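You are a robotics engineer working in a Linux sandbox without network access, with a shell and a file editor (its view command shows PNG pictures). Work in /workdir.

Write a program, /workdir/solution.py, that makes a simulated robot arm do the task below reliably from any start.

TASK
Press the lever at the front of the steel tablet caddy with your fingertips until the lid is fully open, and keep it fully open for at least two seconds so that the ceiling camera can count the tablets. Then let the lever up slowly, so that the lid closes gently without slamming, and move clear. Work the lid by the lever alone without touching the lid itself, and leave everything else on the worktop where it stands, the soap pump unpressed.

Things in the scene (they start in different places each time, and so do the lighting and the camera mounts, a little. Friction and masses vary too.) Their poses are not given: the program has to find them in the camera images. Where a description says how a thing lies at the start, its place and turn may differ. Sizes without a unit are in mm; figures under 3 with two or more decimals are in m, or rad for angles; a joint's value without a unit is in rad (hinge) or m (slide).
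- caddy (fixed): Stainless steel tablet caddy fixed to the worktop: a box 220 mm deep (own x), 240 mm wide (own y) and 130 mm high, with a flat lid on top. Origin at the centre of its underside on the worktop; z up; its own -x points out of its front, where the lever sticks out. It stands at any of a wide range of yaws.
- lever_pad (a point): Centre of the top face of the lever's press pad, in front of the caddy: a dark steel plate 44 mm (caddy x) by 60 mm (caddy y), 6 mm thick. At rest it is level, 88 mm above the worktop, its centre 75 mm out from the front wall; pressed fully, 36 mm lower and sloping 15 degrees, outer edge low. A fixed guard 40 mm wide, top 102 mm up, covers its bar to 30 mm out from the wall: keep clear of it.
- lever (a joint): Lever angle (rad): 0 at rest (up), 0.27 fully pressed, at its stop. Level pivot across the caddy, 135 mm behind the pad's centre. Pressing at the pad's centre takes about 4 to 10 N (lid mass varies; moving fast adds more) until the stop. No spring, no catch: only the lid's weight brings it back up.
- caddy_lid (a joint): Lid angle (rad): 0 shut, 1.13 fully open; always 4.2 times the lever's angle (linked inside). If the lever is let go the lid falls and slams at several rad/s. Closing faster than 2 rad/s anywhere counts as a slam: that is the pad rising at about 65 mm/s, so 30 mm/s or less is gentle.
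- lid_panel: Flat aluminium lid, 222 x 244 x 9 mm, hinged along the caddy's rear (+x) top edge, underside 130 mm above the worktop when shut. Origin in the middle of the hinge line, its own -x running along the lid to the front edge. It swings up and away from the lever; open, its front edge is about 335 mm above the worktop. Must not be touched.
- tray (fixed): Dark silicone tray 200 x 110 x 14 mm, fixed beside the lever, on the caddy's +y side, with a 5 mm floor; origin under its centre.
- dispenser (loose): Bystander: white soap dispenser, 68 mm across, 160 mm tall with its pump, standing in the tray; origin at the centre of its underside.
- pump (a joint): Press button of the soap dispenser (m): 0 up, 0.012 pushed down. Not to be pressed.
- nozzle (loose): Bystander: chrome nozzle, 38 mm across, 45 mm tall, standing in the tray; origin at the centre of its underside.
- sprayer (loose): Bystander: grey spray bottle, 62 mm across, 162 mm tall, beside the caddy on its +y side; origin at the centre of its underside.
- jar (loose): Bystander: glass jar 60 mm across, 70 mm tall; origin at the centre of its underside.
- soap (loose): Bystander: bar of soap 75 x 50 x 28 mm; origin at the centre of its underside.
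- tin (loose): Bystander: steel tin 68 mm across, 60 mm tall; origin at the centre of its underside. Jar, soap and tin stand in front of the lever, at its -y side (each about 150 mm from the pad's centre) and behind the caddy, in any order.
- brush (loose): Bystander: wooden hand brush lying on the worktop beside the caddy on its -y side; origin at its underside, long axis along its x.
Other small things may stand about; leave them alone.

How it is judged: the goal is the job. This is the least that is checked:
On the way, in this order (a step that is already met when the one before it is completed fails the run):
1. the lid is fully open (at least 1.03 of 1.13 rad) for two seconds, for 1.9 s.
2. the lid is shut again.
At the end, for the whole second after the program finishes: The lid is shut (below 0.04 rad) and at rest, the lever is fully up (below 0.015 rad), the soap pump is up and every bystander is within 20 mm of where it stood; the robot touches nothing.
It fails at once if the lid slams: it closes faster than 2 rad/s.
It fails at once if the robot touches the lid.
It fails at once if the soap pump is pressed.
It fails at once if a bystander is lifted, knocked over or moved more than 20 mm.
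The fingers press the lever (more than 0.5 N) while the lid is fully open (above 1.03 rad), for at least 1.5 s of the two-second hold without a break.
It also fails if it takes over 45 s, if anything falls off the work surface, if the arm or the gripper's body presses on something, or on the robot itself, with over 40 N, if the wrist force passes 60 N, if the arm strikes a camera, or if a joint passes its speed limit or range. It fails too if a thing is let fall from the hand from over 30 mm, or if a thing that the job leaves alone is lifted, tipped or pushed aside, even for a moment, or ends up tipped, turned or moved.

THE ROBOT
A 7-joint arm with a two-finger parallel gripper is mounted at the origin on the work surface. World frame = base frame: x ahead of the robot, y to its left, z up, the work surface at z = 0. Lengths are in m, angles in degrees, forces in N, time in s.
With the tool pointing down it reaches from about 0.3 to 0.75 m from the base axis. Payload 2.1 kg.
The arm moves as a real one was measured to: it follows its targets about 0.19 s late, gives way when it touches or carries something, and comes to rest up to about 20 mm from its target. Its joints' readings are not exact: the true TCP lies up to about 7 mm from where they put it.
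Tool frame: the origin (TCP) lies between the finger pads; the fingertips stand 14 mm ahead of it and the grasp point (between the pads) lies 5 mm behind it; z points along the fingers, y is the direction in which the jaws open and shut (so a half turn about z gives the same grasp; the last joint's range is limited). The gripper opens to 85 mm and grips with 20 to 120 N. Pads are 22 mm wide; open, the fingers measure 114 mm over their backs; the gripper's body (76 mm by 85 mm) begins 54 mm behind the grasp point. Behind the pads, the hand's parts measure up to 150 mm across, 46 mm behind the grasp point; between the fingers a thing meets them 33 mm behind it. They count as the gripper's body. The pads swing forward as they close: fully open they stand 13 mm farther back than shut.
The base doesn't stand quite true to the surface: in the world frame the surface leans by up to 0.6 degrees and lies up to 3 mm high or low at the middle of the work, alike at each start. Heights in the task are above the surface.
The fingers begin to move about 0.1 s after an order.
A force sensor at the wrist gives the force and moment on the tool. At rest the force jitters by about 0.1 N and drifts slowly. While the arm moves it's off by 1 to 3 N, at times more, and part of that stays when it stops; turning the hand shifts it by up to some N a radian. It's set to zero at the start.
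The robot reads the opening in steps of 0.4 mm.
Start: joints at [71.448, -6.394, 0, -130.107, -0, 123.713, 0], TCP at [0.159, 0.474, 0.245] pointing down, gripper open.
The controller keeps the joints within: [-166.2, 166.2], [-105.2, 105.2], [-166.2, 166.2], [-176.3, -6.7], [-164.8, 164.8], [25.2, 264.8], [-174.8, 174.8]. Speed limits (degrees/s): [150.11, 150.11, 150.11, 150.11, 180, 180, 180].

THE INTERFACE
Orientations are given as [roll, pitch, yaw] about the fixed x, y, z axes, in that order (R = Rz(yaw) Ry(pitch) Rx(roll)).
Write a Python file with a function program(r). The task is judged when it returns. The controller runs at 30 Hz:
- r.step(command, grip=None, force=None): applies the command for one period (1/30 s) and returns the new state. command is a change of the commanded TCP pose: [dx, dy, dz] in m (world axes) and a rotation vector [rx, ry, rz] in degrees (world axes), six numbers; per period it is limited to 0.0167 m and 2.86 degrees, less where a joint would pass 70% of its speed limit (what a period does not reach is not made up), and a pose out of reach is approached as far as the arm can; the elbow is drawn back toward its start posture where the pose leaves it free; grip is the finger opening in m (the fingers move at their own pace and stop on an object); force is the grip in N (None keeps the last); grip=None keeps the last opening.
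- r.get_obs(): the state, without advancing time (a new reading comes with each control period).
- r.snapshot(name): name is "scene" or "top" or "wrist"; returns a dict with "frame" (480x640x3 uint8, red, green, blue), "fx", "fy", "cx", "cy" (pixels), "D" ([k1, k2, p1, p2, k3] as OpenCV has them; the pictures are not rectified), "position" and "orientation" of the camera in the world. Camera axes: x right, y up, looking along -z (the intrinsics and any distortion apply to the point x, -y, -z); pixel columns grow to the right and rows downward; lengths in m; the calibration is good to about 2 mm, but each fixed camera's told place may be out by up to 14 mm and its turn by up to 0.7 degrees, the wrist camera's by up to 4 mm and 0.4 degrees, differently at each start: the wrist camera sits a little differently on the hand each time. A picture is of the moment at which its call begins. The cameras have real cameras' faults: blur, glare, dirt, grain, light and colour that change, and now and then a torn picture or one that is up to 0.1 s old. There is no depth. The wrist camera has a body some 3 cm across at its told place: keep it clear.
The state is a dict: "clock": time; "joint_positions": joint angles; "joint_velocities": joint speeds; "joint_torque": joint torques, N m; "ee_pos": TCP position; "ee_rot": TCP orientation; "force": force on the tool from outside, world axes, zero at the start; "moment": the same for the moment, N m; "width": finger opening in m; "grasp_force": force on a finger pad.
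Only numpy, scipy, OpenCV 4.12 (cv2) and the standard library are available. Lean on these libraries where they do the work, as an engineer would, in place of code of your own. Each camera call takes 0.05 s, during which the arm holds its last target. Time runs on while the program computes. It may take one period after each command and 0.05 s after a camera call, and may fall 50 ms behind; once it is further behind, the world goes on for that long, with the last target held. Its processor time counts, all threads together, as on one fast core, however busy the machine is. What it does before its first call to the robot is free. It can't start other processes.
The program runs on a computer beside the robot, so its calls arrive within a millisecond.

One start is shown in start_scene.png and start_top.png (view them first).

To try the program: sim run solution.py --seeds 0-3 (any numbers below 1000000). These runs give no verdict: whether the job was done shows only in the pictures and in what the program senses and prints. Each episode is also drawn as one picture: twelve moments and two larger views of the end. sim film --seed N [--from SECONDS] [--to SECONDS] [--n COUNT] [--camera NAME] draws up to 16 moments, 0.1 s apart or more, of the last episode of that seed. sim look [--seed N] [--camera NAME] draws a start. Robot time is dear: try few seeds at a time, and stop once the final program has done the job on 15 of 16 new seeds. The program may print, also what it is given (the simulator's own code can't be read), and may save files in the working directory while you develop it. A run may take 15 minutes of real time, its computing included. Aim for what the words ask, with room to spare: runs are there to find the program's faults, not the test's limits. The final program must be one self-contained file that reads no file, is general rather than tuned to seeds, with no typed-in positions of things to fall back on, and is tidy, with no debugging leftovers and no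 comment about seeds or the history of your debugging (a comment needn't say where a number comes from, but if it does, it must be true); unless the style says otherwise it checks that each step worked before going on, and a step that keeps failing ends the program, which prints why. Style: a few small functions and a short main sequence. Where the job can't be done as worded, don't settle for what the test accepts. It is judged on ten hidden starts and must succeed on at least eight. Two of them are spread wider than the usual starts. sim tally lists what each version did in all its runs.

View /workdir/start_scene.png

View /workdir/start_top.png

```bash
cd /workdir; ls -la; sim --help; sim run --help; sim look --help; sim film --help; nproc; python3 -c "import cv2,scipy;print(cv2.__version__,scipy.__version__)"
```

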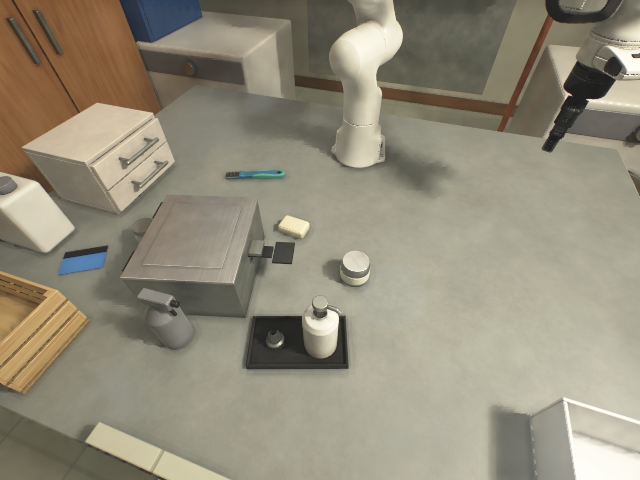

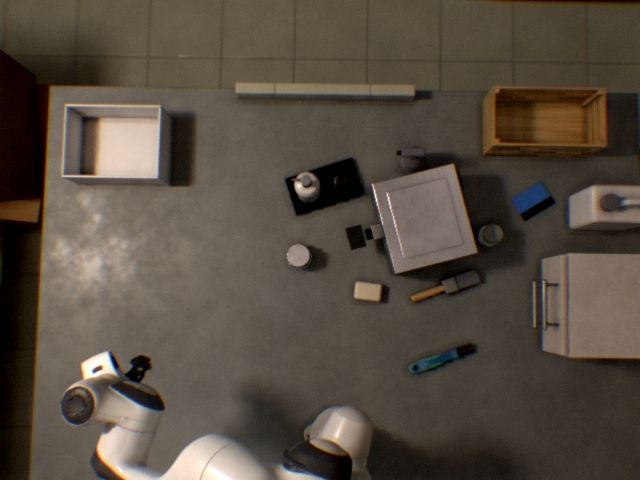

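```text
total 744
drwxr-xr-x  3 agent agent   4096 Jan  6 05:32 .
drwxr-xr-x 23 root  root    4096 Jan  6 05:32 ..
drwxr-xr-x  2 agent agent   4096 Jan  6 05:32 pics
-rw-r--r--  1 agent agent 324680 Jan  1  1970 start_scene.png
-rw-r--r--  1 agent agent 419098 Jan  1  1970 start_top.png
usage: sim [-h] {run,look,film,tally} ...

positional arguments:
  {run,look,film,tally}

options:
  -h, --help            show this help message and exit
usage: sim run [-h] [--seeds SEEDS] [--film] program

positional arguments:
  program

options:
  -h, --help     show this help message and exit
  --seeds SEEDS
  --film
usage: sim look [-h] [--seed SEED] [--camera CAMERA]

options:
  -h, --help       show this help message and exit
  --seed SEED
  --camera CAMERA
usage: sim film [-h] [--seed SEED] [--from START] [--to STOP] [--n N]
                [--camera CAMERA]

options:
  -h, --help       show this help message and exit
  --seed SEED
  --from START
  --to STOP
  --n N
  --camera CAMERA
4
4.12.0 1.16.1
```

```bash
cd /workdir; for s in 1 2 3 4 5 6 7 8 9 10 11 12; do sim look --seed $s --camera top; done; sim look --seed 1 --camera wrist; ls pics
```

```text
picture: /workdir/pics/look_1.png
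picture: /workdir/pics/look_2.png
picture: /workdir/pics/look_3.png
picture: /workdir/pics/look_4.png
picture: /workdir/pics/look_5.png
picture: /workdir/pics/look_6.png
picture: /workdir/pics/look_7.png
picture: /workdir/pics/look_8.png
picture: /workdir/pics/look_9.png
picture: /workdir/pics/look_10.png
picture: /workdir/pics/look_11.png
picture: /workdir/pics/look_12.png
picture: /workdir/pics/look_13.png
look_1.png
look_10.png
look_11.png
look_12.png
look_13.png
look_2.png
look_3.png
look_4.png
look_5.png
look_6.png
look_7.png
look_8.png
look_9.png
```

```bash
cd /workdir; python3 -c "
import cv2,numpy as np
I=[cv2.imread(f'pics/look_{i}.png') for i in range(1,13)]
print(I[0].shape)
for k in range(2):
  J=I[6*k:6*k+6]
  cv2.imwrite(f'm{k}.png',np.vstack([np.hstack(J[:3]),np.hstack(J[3:])]))
"
```

View /workdir/m0.png

View /workdir/m1.png

View /workdir/pics/look_13.png

```text
(480, 640, 3)
```

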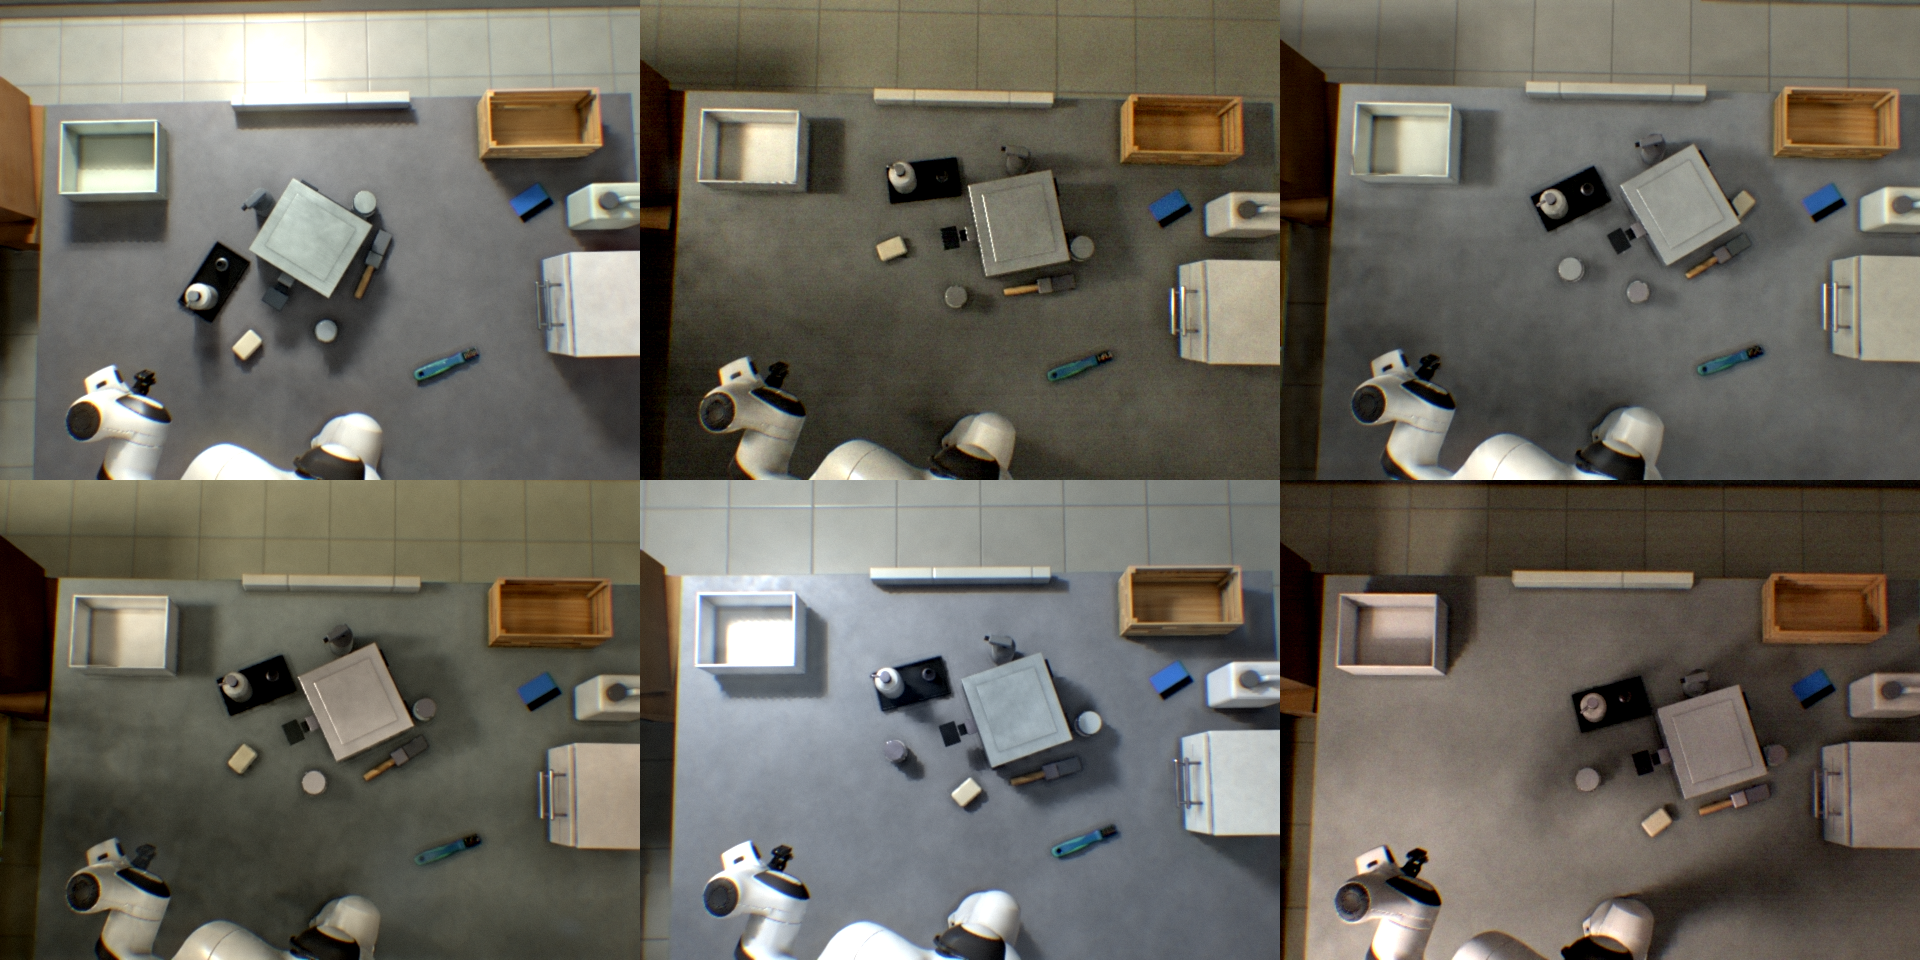

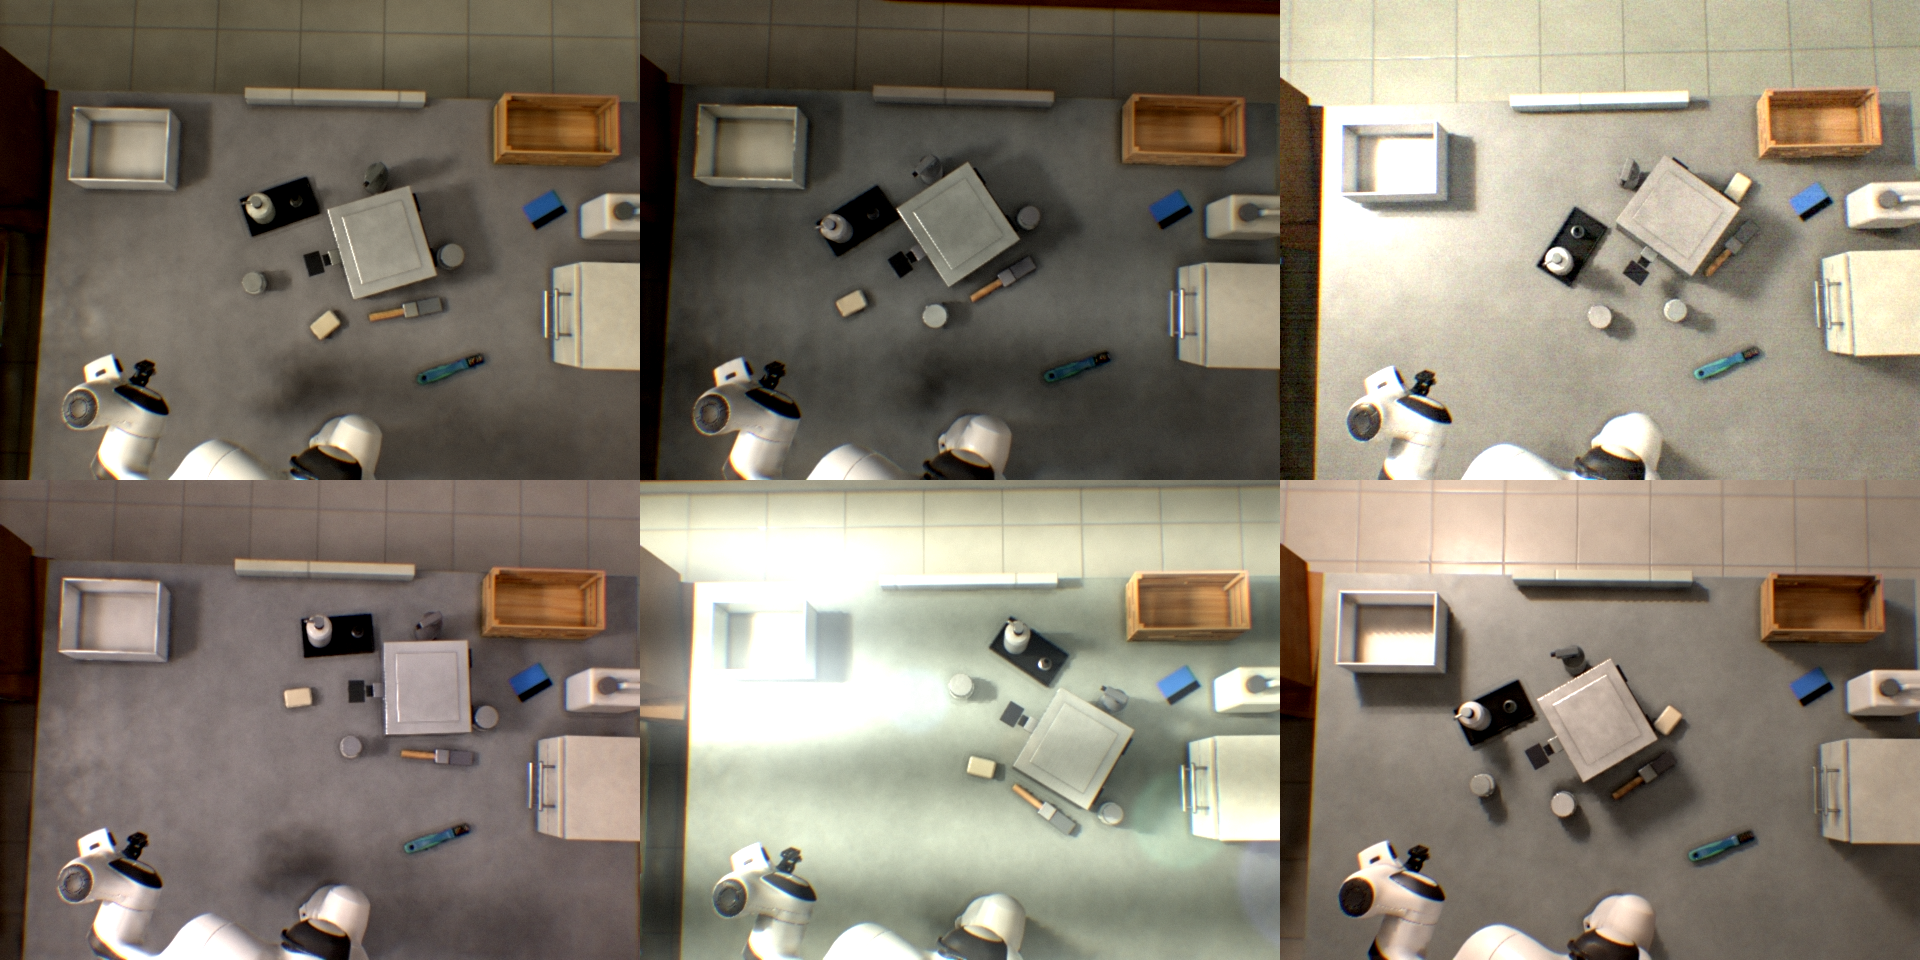

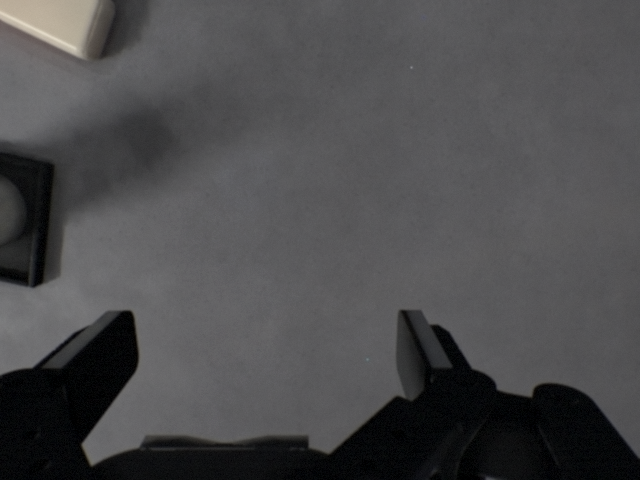

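```bash
cd /workdir; mkdir -p data; cat > cap.py <<'E'
import pickle,time,numpy as np
def program(r):
    o=r.get_obs(); print(o)
    d={n:[r.snapshot(n) for _ in range(3)] for n in('top','scene','wrist')}
    for n in d: print(n,{k:v for k,v in d[n][0].items() if k!='frame'})
    d['obs']=o
    pickle.dump(d,open(f'data/c{time.time():.2f}.pk','wb'))
E
sim run cap.py --seeds 1-2; ls data
```

```text
seed 1: ran (1.75 s)
  peaks (forces smoothed over 0.04 s; joint_speed as a share of its limit): {'wrist_N': 0.07, 'joint_speed': 0.0}
  printed:
    {'clock': 0.0, 'joint_positions': array([ 7.14479368e+01, -6.06516262e+00,  1.11835199e-04, -1.30301432e+02,
            1.61878667e-04,  1.23690520e+02, -2.48312117e-04]), 'joint_velocities': array([-0.14341992, -0.01638191,  0.17184945,  0.12699527,  0.10207923,
            0.12951974,  0.10041579]), 'joint_torque': array([  0.15238883, -28.13330223,   0.15541418,  23.8692036 ,
             0.70394549,   2.71527839,   0.06756735]), 'ee_pos': array([0.15844087, 0.47210827, 0.2408857 ]), 'ee_rot': array([-179.99987562,    0.54574932,   71.44820639]), 'force': array([0., 0., 0.]), 'moment': array([ 0.00496249, -0.01135394,  0.00335918]), 'grasp_force': 0.0, 'width': 0.08558}
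    top {'fx': 605.0666666666666, 'fy': 605.0666666666666, 'cx': 336.3, 'cy': 253.76666666666665, 'D': array([-0.0024,  0.    ,  0.    ,  0.    ,  0.    ]), 'position': array([0.32132819, 0.02060755, 1.68504564]), 'orientation': array([  6.18841038,   0.67758373, -91.13127724])}
    scene {'fx': 329.51111111111106, 'fy': 329.51111111111106, 'cx': 319.5, 'cy': 239.5, 'D': array([-0.0091,  0.0116,  0.    ,  0.    ,  0.    ]), 'position': array([0.93485319, 0.17835305, 0.63162733]), 'orientation': array([ 39.98943718,  -0.50927167, 109.21406936])}
    wrist {'fx': 432.4, 'fy': 432.2, 'cx': 320.5, 'cy': 239.9, 'D': array([-0.028 ,  0.0185,  0.    ,  0.    ,  0.    ]), 'position': array([0.12448791, 0.41770012, 0.36942378]), 'orientation': array([-1.43783660e+01,  4.13855684e-02,  1.61477031e+02])}
seed 2: ran (1.75 s)
  peaks (forces smoothed over 0.04 s; joint_speed as a share of its limit): {'wrist_N': 0.07, 'joint_speed': 0.0}
  printed:
    {'clock': 0.0, 'joint_positions': array([ 7.14487193e+01, -6.06514272e+00,  4.85748271e-04, -1.30300908e+02,
           -4.70636949e-04,  1.23690987e+02,  1.39135588e-04]), 'joint_velocities': array([ 0.11003023,  0.0520771 ,  0.0894196 , -0.14652837,  0.08089803,
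            0.04197084,  0.04737719]), 'joint_torque': array([ 1.44224611e-01, -2.81824640e+01,  7.53648653e-02,  2.38048625e+01,
            6.70908398e-01,  2.69834271e+00,  1.04725930e-02]), 'ee_pos': array([0.15843512, 0.47211647, 0.24089034]), 'ee_rot': array([179.99955824,   0.54477833,  71.44932377]), 'force': array([0., 0., 0.]), 'moment': array([ 0.00124979,  0.00652021, -0.00355115]), 'grasp_force': 0.0, 'width': 0.08558}
    top {'fx': 605.0666666666666, 'fy': 605.0666666666666, 'cx': 336.3, 'cy': 253.76666666666665, 'D': array([-0.0024,  0.    ,  0.    ,  0.    ,  0.    ]), 'position': array([0.3396506 , 0.03370225, 1.69947882]), 'orientation': array([  6.26020536,  -0.85359344, -89.24601615])}
    scene {'fx': 329.51111111111106, 'fy': 329.51111111111106, 'cx': 319.5, 'cy': 239.5, 'D': array([-0.0091,  0.0116,  0.    ,  0.    ,  0.    ]), 'position': array([0.94514291, 0.20997472, 0.65566487]), 'orientation': array([ 40.02229964,   0.57975574, 113.29983764])}
    wrist {'fx': 432.4, 'fy': 432.2, 'cx': 320.5, 'cy': 239.9, 'D': array([-0.028 ,  0.0185,  0.    ,  0.    ,  0.    ]), 'position': array([0.12448443, 0.41770496, 0.36942893]), 'orientation': array([-1.43783660e+01,  4.13855684e-02,  1.61477031e+02])}
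2 run
c1799213636.01.pk
c1799213636.40.pk
```

```bash
cd /workdir; mkdir -p looks; for s in $(seq 1 12); do cp pics/look_$s.png looks/$s.png; done; for s in $(seq 13 60); do f=$(sim look --seed $s --camera top | awk '{print $2}'); cp $f looks/$s.png; done
cat > vis.py <<'E'
import cv2, numpy as np
from scipy.spatial.transform import Rotation

# Outlines in the caddy's frame with the origin moved to the pad's centre: (height, x from, x to, half width).
LID = (0.139, 0.073, 0.295, 0.122)
PAD = (0.088, -0.022, 0.022, 0.030)

def turn(yaw):
    return Rotation.from_euler("z", yaw, degrees=True).as_matrix()

def prepare(shot):
    K = np.array([[shot["fx"], 0, shot["cx"]], [0, shot["fy"], shot["cy"]], [0, 0, 1]])
    grey = cv2.cvtColor(shot["frame"], cv2.COLOR_RGB2GRAY).astype(np.float32)
    img = np.log(cv2.GaussianBlur(grey, (0, 0), 1.0) + 10)
    R = np.diag([1, -1, -1]) @ Rotation.from_euler("xyz", shot["orientation"], degrees=True).as_matrix().T
    return cv2.undistort(img, K, np.asarray(shot["D"])), K @ np.c_[R, -R @ shot["position"]]

def edge_maps(view, centre, yaw, z, cell, n):
    img, P = view
    A = turn(yaw)[:, :2] * cell
    origin = np.r_[centre, z] - A @ [n, n]
    H = P @ np.vstack([np.c_[A, origin], [0, 0, 1]])
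    plan = cv2.warpPerspective(img, H, (2*n+1, 2*n+1), flags=cv2.INTER_LINEAR | cv2.WARP_INVERSE_MAP, borderMode=cv2.BORDER_REPLICATE)
    gx, gy = cv2.Sobel(plan, -1, 1, 0, scale=1/8), cv2.Sobel(plan, -1, 0, 1, scale=1/8)
    return plan, gx, gy

def outline_score(view, centre, yaw, part, cell, m, soft, depth=None):
    z, x0, x1, half = part
    closed = depth is None
    if not closed: x1 = x0+depth
    x0, x1, half = (round(v / cell) for v in (x0, x1, half))
    n = m + max(x1, half) + 2
    plan, gx, gy = edge_maps(view, centre, yaw, z, cell, n)
    s = (gx*gx - gy*gy) / (gx*gx + gy*gy + soft**2)
    across, along = cv2.blur(s, (1, 2*half)), -cv2.blur(s, (x1-x0, 1))
    at = lambda a, x, y: a[n+y-m:n+y+m+1, n+x-m:n+x+m+1]
    mid = (x0+x1)//2
    sides = [at(across, x0, 0), at(along, mid, half), at(along, mid, -half)]
    if closed: sides.append(at(across, x1, 0))
    return np.mean(sides, axis=0)

def search(view, centre, yaws, reach, cell, soft, depth=None):
    m = round(reach/cell); out=[]
    for yaw in yaws:
        a = outline_score(view, centre, yaw, LID, cell, m, soft, depth); b=outline_score(view, centre, yaw, PAD, cell, m, soft)
        _, best, _, (i, j) = cv2.minMaxLoc(a+0.7*b)
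        out.append((best, centre + turn(yaw)[:2, :2] @ [i-m, j-m] * cell, yaw, a[j,i], b[j,i]))
    return out

def draw(shot, view, xy, yaw):
    im = shot['frame'][..., ::-1].copy()
    K = np.array([[shot["fx"], 0, shot["cx"]], [0, shot["fy"], shot["cy"]], [0, 0, 1]])
    im=cv2.undistort(im,K,shot['D'])
    for z,x0,x1,h in (LID,PAD):
        p = np.array([[x0,-h,z],[x0,h,z],[x1,h,z],[x1,-h,z]]) @ turn(yaw).T + np.r_[xy,0]
        q = np.c_[p,np.ones(4)] @ view[1].T
        cv2.polylines(im,[(q[:,:2]/q[:,2:]*16).astype(np.int32)],True,(0,0,255),1,cv2.LINE_AA,4)
    return im
E
cat > t1.py <<'E'
from vis import *
import time
cv2.setNumThreads(1)
ims=[]
for s in range(1,61):
    shot=dict(frame=cv2.imread(f'looks/{s}.png')[...,::-1].copy(),fx=605.07,fy=605.07,cx=336.3,cy=253.77,D=np.array([-.0024,0,0,0,0]),position=np.array([.33,.025,1.69]),orientation=[6.2,0,-90])
    t=time.time();v=prepare(shot)
    o=search(v,np.array([.5,0]),np.arange(-180,180,2.5),.4,.004,.03)
    b=max(o,key=lambda c:c[0]); sec=max(c[0] for c in o if abs((c[2]-b[2]+180)%360-180)>15)
    print(s,np.round(b[1],3),b[2],'%.2f lid %.2f pad %.2f second %.2f t %.2f'%(b[0],b[3],b[4],sec,time.time()-t))
    ims.append(draw(shot,v,b[1],b[2])[100:380,200:520])
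for k in range(2):
    cv2.imwrite(f'm{k}.png',np.vstack([np.hstack(ims[30*k+6*i:30*k+6*i+6]) for i in range(5)]))
E
python3 t1.py
```

View /workdir/m0.png

View /workdir/m1.png

```text
1 [0.385 0.192] -32.5 1.27 lid 0.91 pad 0.53 second 0.96 t 0.55
2 [0.548 0.098] -80.0 1.51 lid 0.94 pad 0.82 second 0.89 t 0.39
3 [0.538 0.022] -60.0 1.48 lid 0.94 pad 0.77 second 0.99 t 0.44
4 [0.508 0.145] -65.0 1.46 lid 0.94 pad 0.73 second 0.96 t 0.42
5 [0.507 0.099] -72.5 1.40 lid 0.86 pad 0.76 second 1.01 t 0.44
6 [ 0.426 -0.044] -72.5 1.42 lid 0.93 pad 0.69 second 0.91 t 0.41
7 [0.477 0.085] -72.5 1.44 lid 0.91 pad 0.76 second 0.92 t 0.42
8 [0.476 0.231] -57.5 1.41 lid 0.90 pad 0.73 second 0.99 t 0.45
9 [ 0.453 -0.026] -35.0 1.37 lid 0.84 pad 0.76 second 0.87 t 0.47
10 [ 0.62  -0.024] -90.0 1.44 lid 0.93 pad 0.74 second 0.96 t 0.48
11 [ 0.561 -0.068] -122.5 1.32 lid 0.81 pad 0.73 second 0.87 t 0.47
12 [0.446 0.237] -60.0 1.38 lid 0.89 pad 0.71 second 0.90 t 0.48
13 [0.582 0.202] -65.0 1.42 lid 0.89 pad 0.76 second 0.91 t 0.47
14 [ 0.459 -0.065] -75.0 1.47 lid 0.91 pad 0.81 second 0.72 t 0.42
15 [0.598 0.121] -100.0 1.45 lid 0.92 pad 0.76 second 1.10 t 0.46
16 [0.408 0.124] -70.0 1.40 lid 0.90 pad 0.71 second 0.88 t 0.42
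17 [ 0.56  -0.019] -72.5 1.45 lid 0.91 pad 0.78 second 0.83 t 0.41
18 [ 0.571 -0.013] -120.0 1.40 lid 0.93 pad 0.68 second 1.02 t 0.40
19 [0.564 0.095] -87.5 1.52 lid 0.96 pad 0.81 second 0.92 t 0.40
20 [0.476 0.065] -80.0 1.47 lid 0.94 pad 0.75 second 0.92 t 0.42
21 [ 0.593 -0.012] -117.5 1.39 lid 0.91 pad 0.69 second 0.99 t 0.41
22 [ 0.532 -0.013] -77.5 1.45 lid 0.96 pad 0.71 second 1.02 t 0.46
23 [0.548 0.088] -102.5 1.47 lid 0.92 pad 0.79 second 1.01 t 0.38
24 [ 0.47  -0.043] -92.5 1.48 lid 0.93 pad 0.79 second 0.78 t 0.43
25 [ 0.521 -0.128] -102.5 1.47 lid 0.95 pad 0.75 second 0.74 t 0.42
26 [ 0.518 -0.078] -82.5 1.44 lid 0.93 pad 0.72 second 0.85 t 0.39
27 [0.438 0.011] -60.0 1.48 lid 0.93 pad 0.78 second 1.01 t 0.44
28 [0.467 0.184] -70.0 1.46 lid 0.94 pad 0.74 second 1.06 t 0.42
29 [0.423 0.127] -52.5 1.42 lid 0.94 pad 0.68 second 0.96 t 0.46
30 [0.518 0.072] -67.5 1.37 lid 0.88 pad 0.70 second 0.93 t 0.45
31 [ 0.503 -0.076] -87.5 1.45 lid 0.92 pad 0.76 second 0.70 t 0.39
32 [0.515 0.117] -87.5 1.43 lid 0.90 pad 0.77 second 0.93 t 0.40
33 [0.561 0.103] -67.5 1.48 lid 0.93 pad 0.78 second 1.00 t 0.44
34 [0.447 0.181] -72.5 1.50 lid 0.95 pad 0.79 second 1.00 t 0.42
35 [0.483 0.013] -57.5 1.38 lid 0.94 pad 0.62 second 0.93 t 0.46
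36 [0.429 0.038] -55.0 1.43 lid 0.93 pad 0.72 second 0.95 t 0.40
37 [0.43  0.091] -27.5 1.43 lid 0.95 pad 0.68 second 1.00 t 0.40
38 [0.474 0.023] -77.5 1.41 lid 0.90 pad 0.73 second 0.97 t 0.38
39 [0.467 0.159] -62.5 1.43 lid 0.92 pad 0.74 second 1.02 t 0.42
40 [0.516 0.124] -90.0 1.46 lid 0.92 pad 0.78 second 0.98 t 0.45
41 [0.486 0.068] -65.0 1.46 lid 0.93 pad 0.76 second 0.95 t 0.42
42 [ 0.518 -0.027] -70.0 1.41 lid 0.92 pad 0.70 second 0.98 t 0.37
43 [ 0.491 -0.104] -72.5 1.46 lid 0.94 pad 0.75 second 0.81 t 0.40
44 [ 0.418 -0.094] -37.5 1.43 lid 0.93 pad 0.72 second 0.98 t 0.38
45 [0.458 0.073] -60.0 1.39 lid 0.92 pad 0.67 second 0.95 t 0.35
46 [ 0.587 -0.079] -77.5 1.46 lid 0.94 pad 0.74 second 0.75 t 0.36
47 [0.517 0.159] -97.5 1.42 lid 0.88 pad 0.77 second 1.09 t 0.45
48 [0.532 0.078] -67.5 1.47 lid 0.93 pad 0.77 second 0.90 t 0.45
49 [0.479 0.101] -65.0 1.50 lid 0.94 pad 0.79 second 1.03 t 0.47
50 [0.442 0.099] -47.5 1.29 lid 0.89 pad 0.57 second 1.02 t 0.37
51 [0.531 0.116] -75.0 1.48 lid 0.93 pad 0.79 second 0.91 t 0.31
52 [0.53  0.139] -92.5 1.48 lid 0.94 pad 0.78 second 0.97 t 0.32
53 [0.482 0.104] -40.0 1.46 lid 0.94 pad 0.75 second 1.04 t 0.31
54 [0.498 0.053] -75.0 1.45 lid 0.94 pad 0.72 second 0.92 t 0.32
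55 [0.467 0.193] -60.0 1.25 lid 0.82 pad 0.61 second 0.93 t 0.33
56 [ 0.429 -0.028] -50.0 1.33 lid 0.93 pad 0.58 second 1.07 t 0.35
57 [0.515 0.063] -92.5 1.46 lid 0.93 pad 0.75 second 1.00 t 0.32
58 [0.571 0.068] -72.5 1.39 lid 0.88 pad 0.72 second 0.87 t 0.33
59 [0.537 0.037] -102.5 1.43 lid 0.93 pad 0.72 second 1.04 t 0.34
60 [ 0.496 -0.098] -57.5 1.49 lid 0.95 pad 0.76 second 0.78 t 0.35
```

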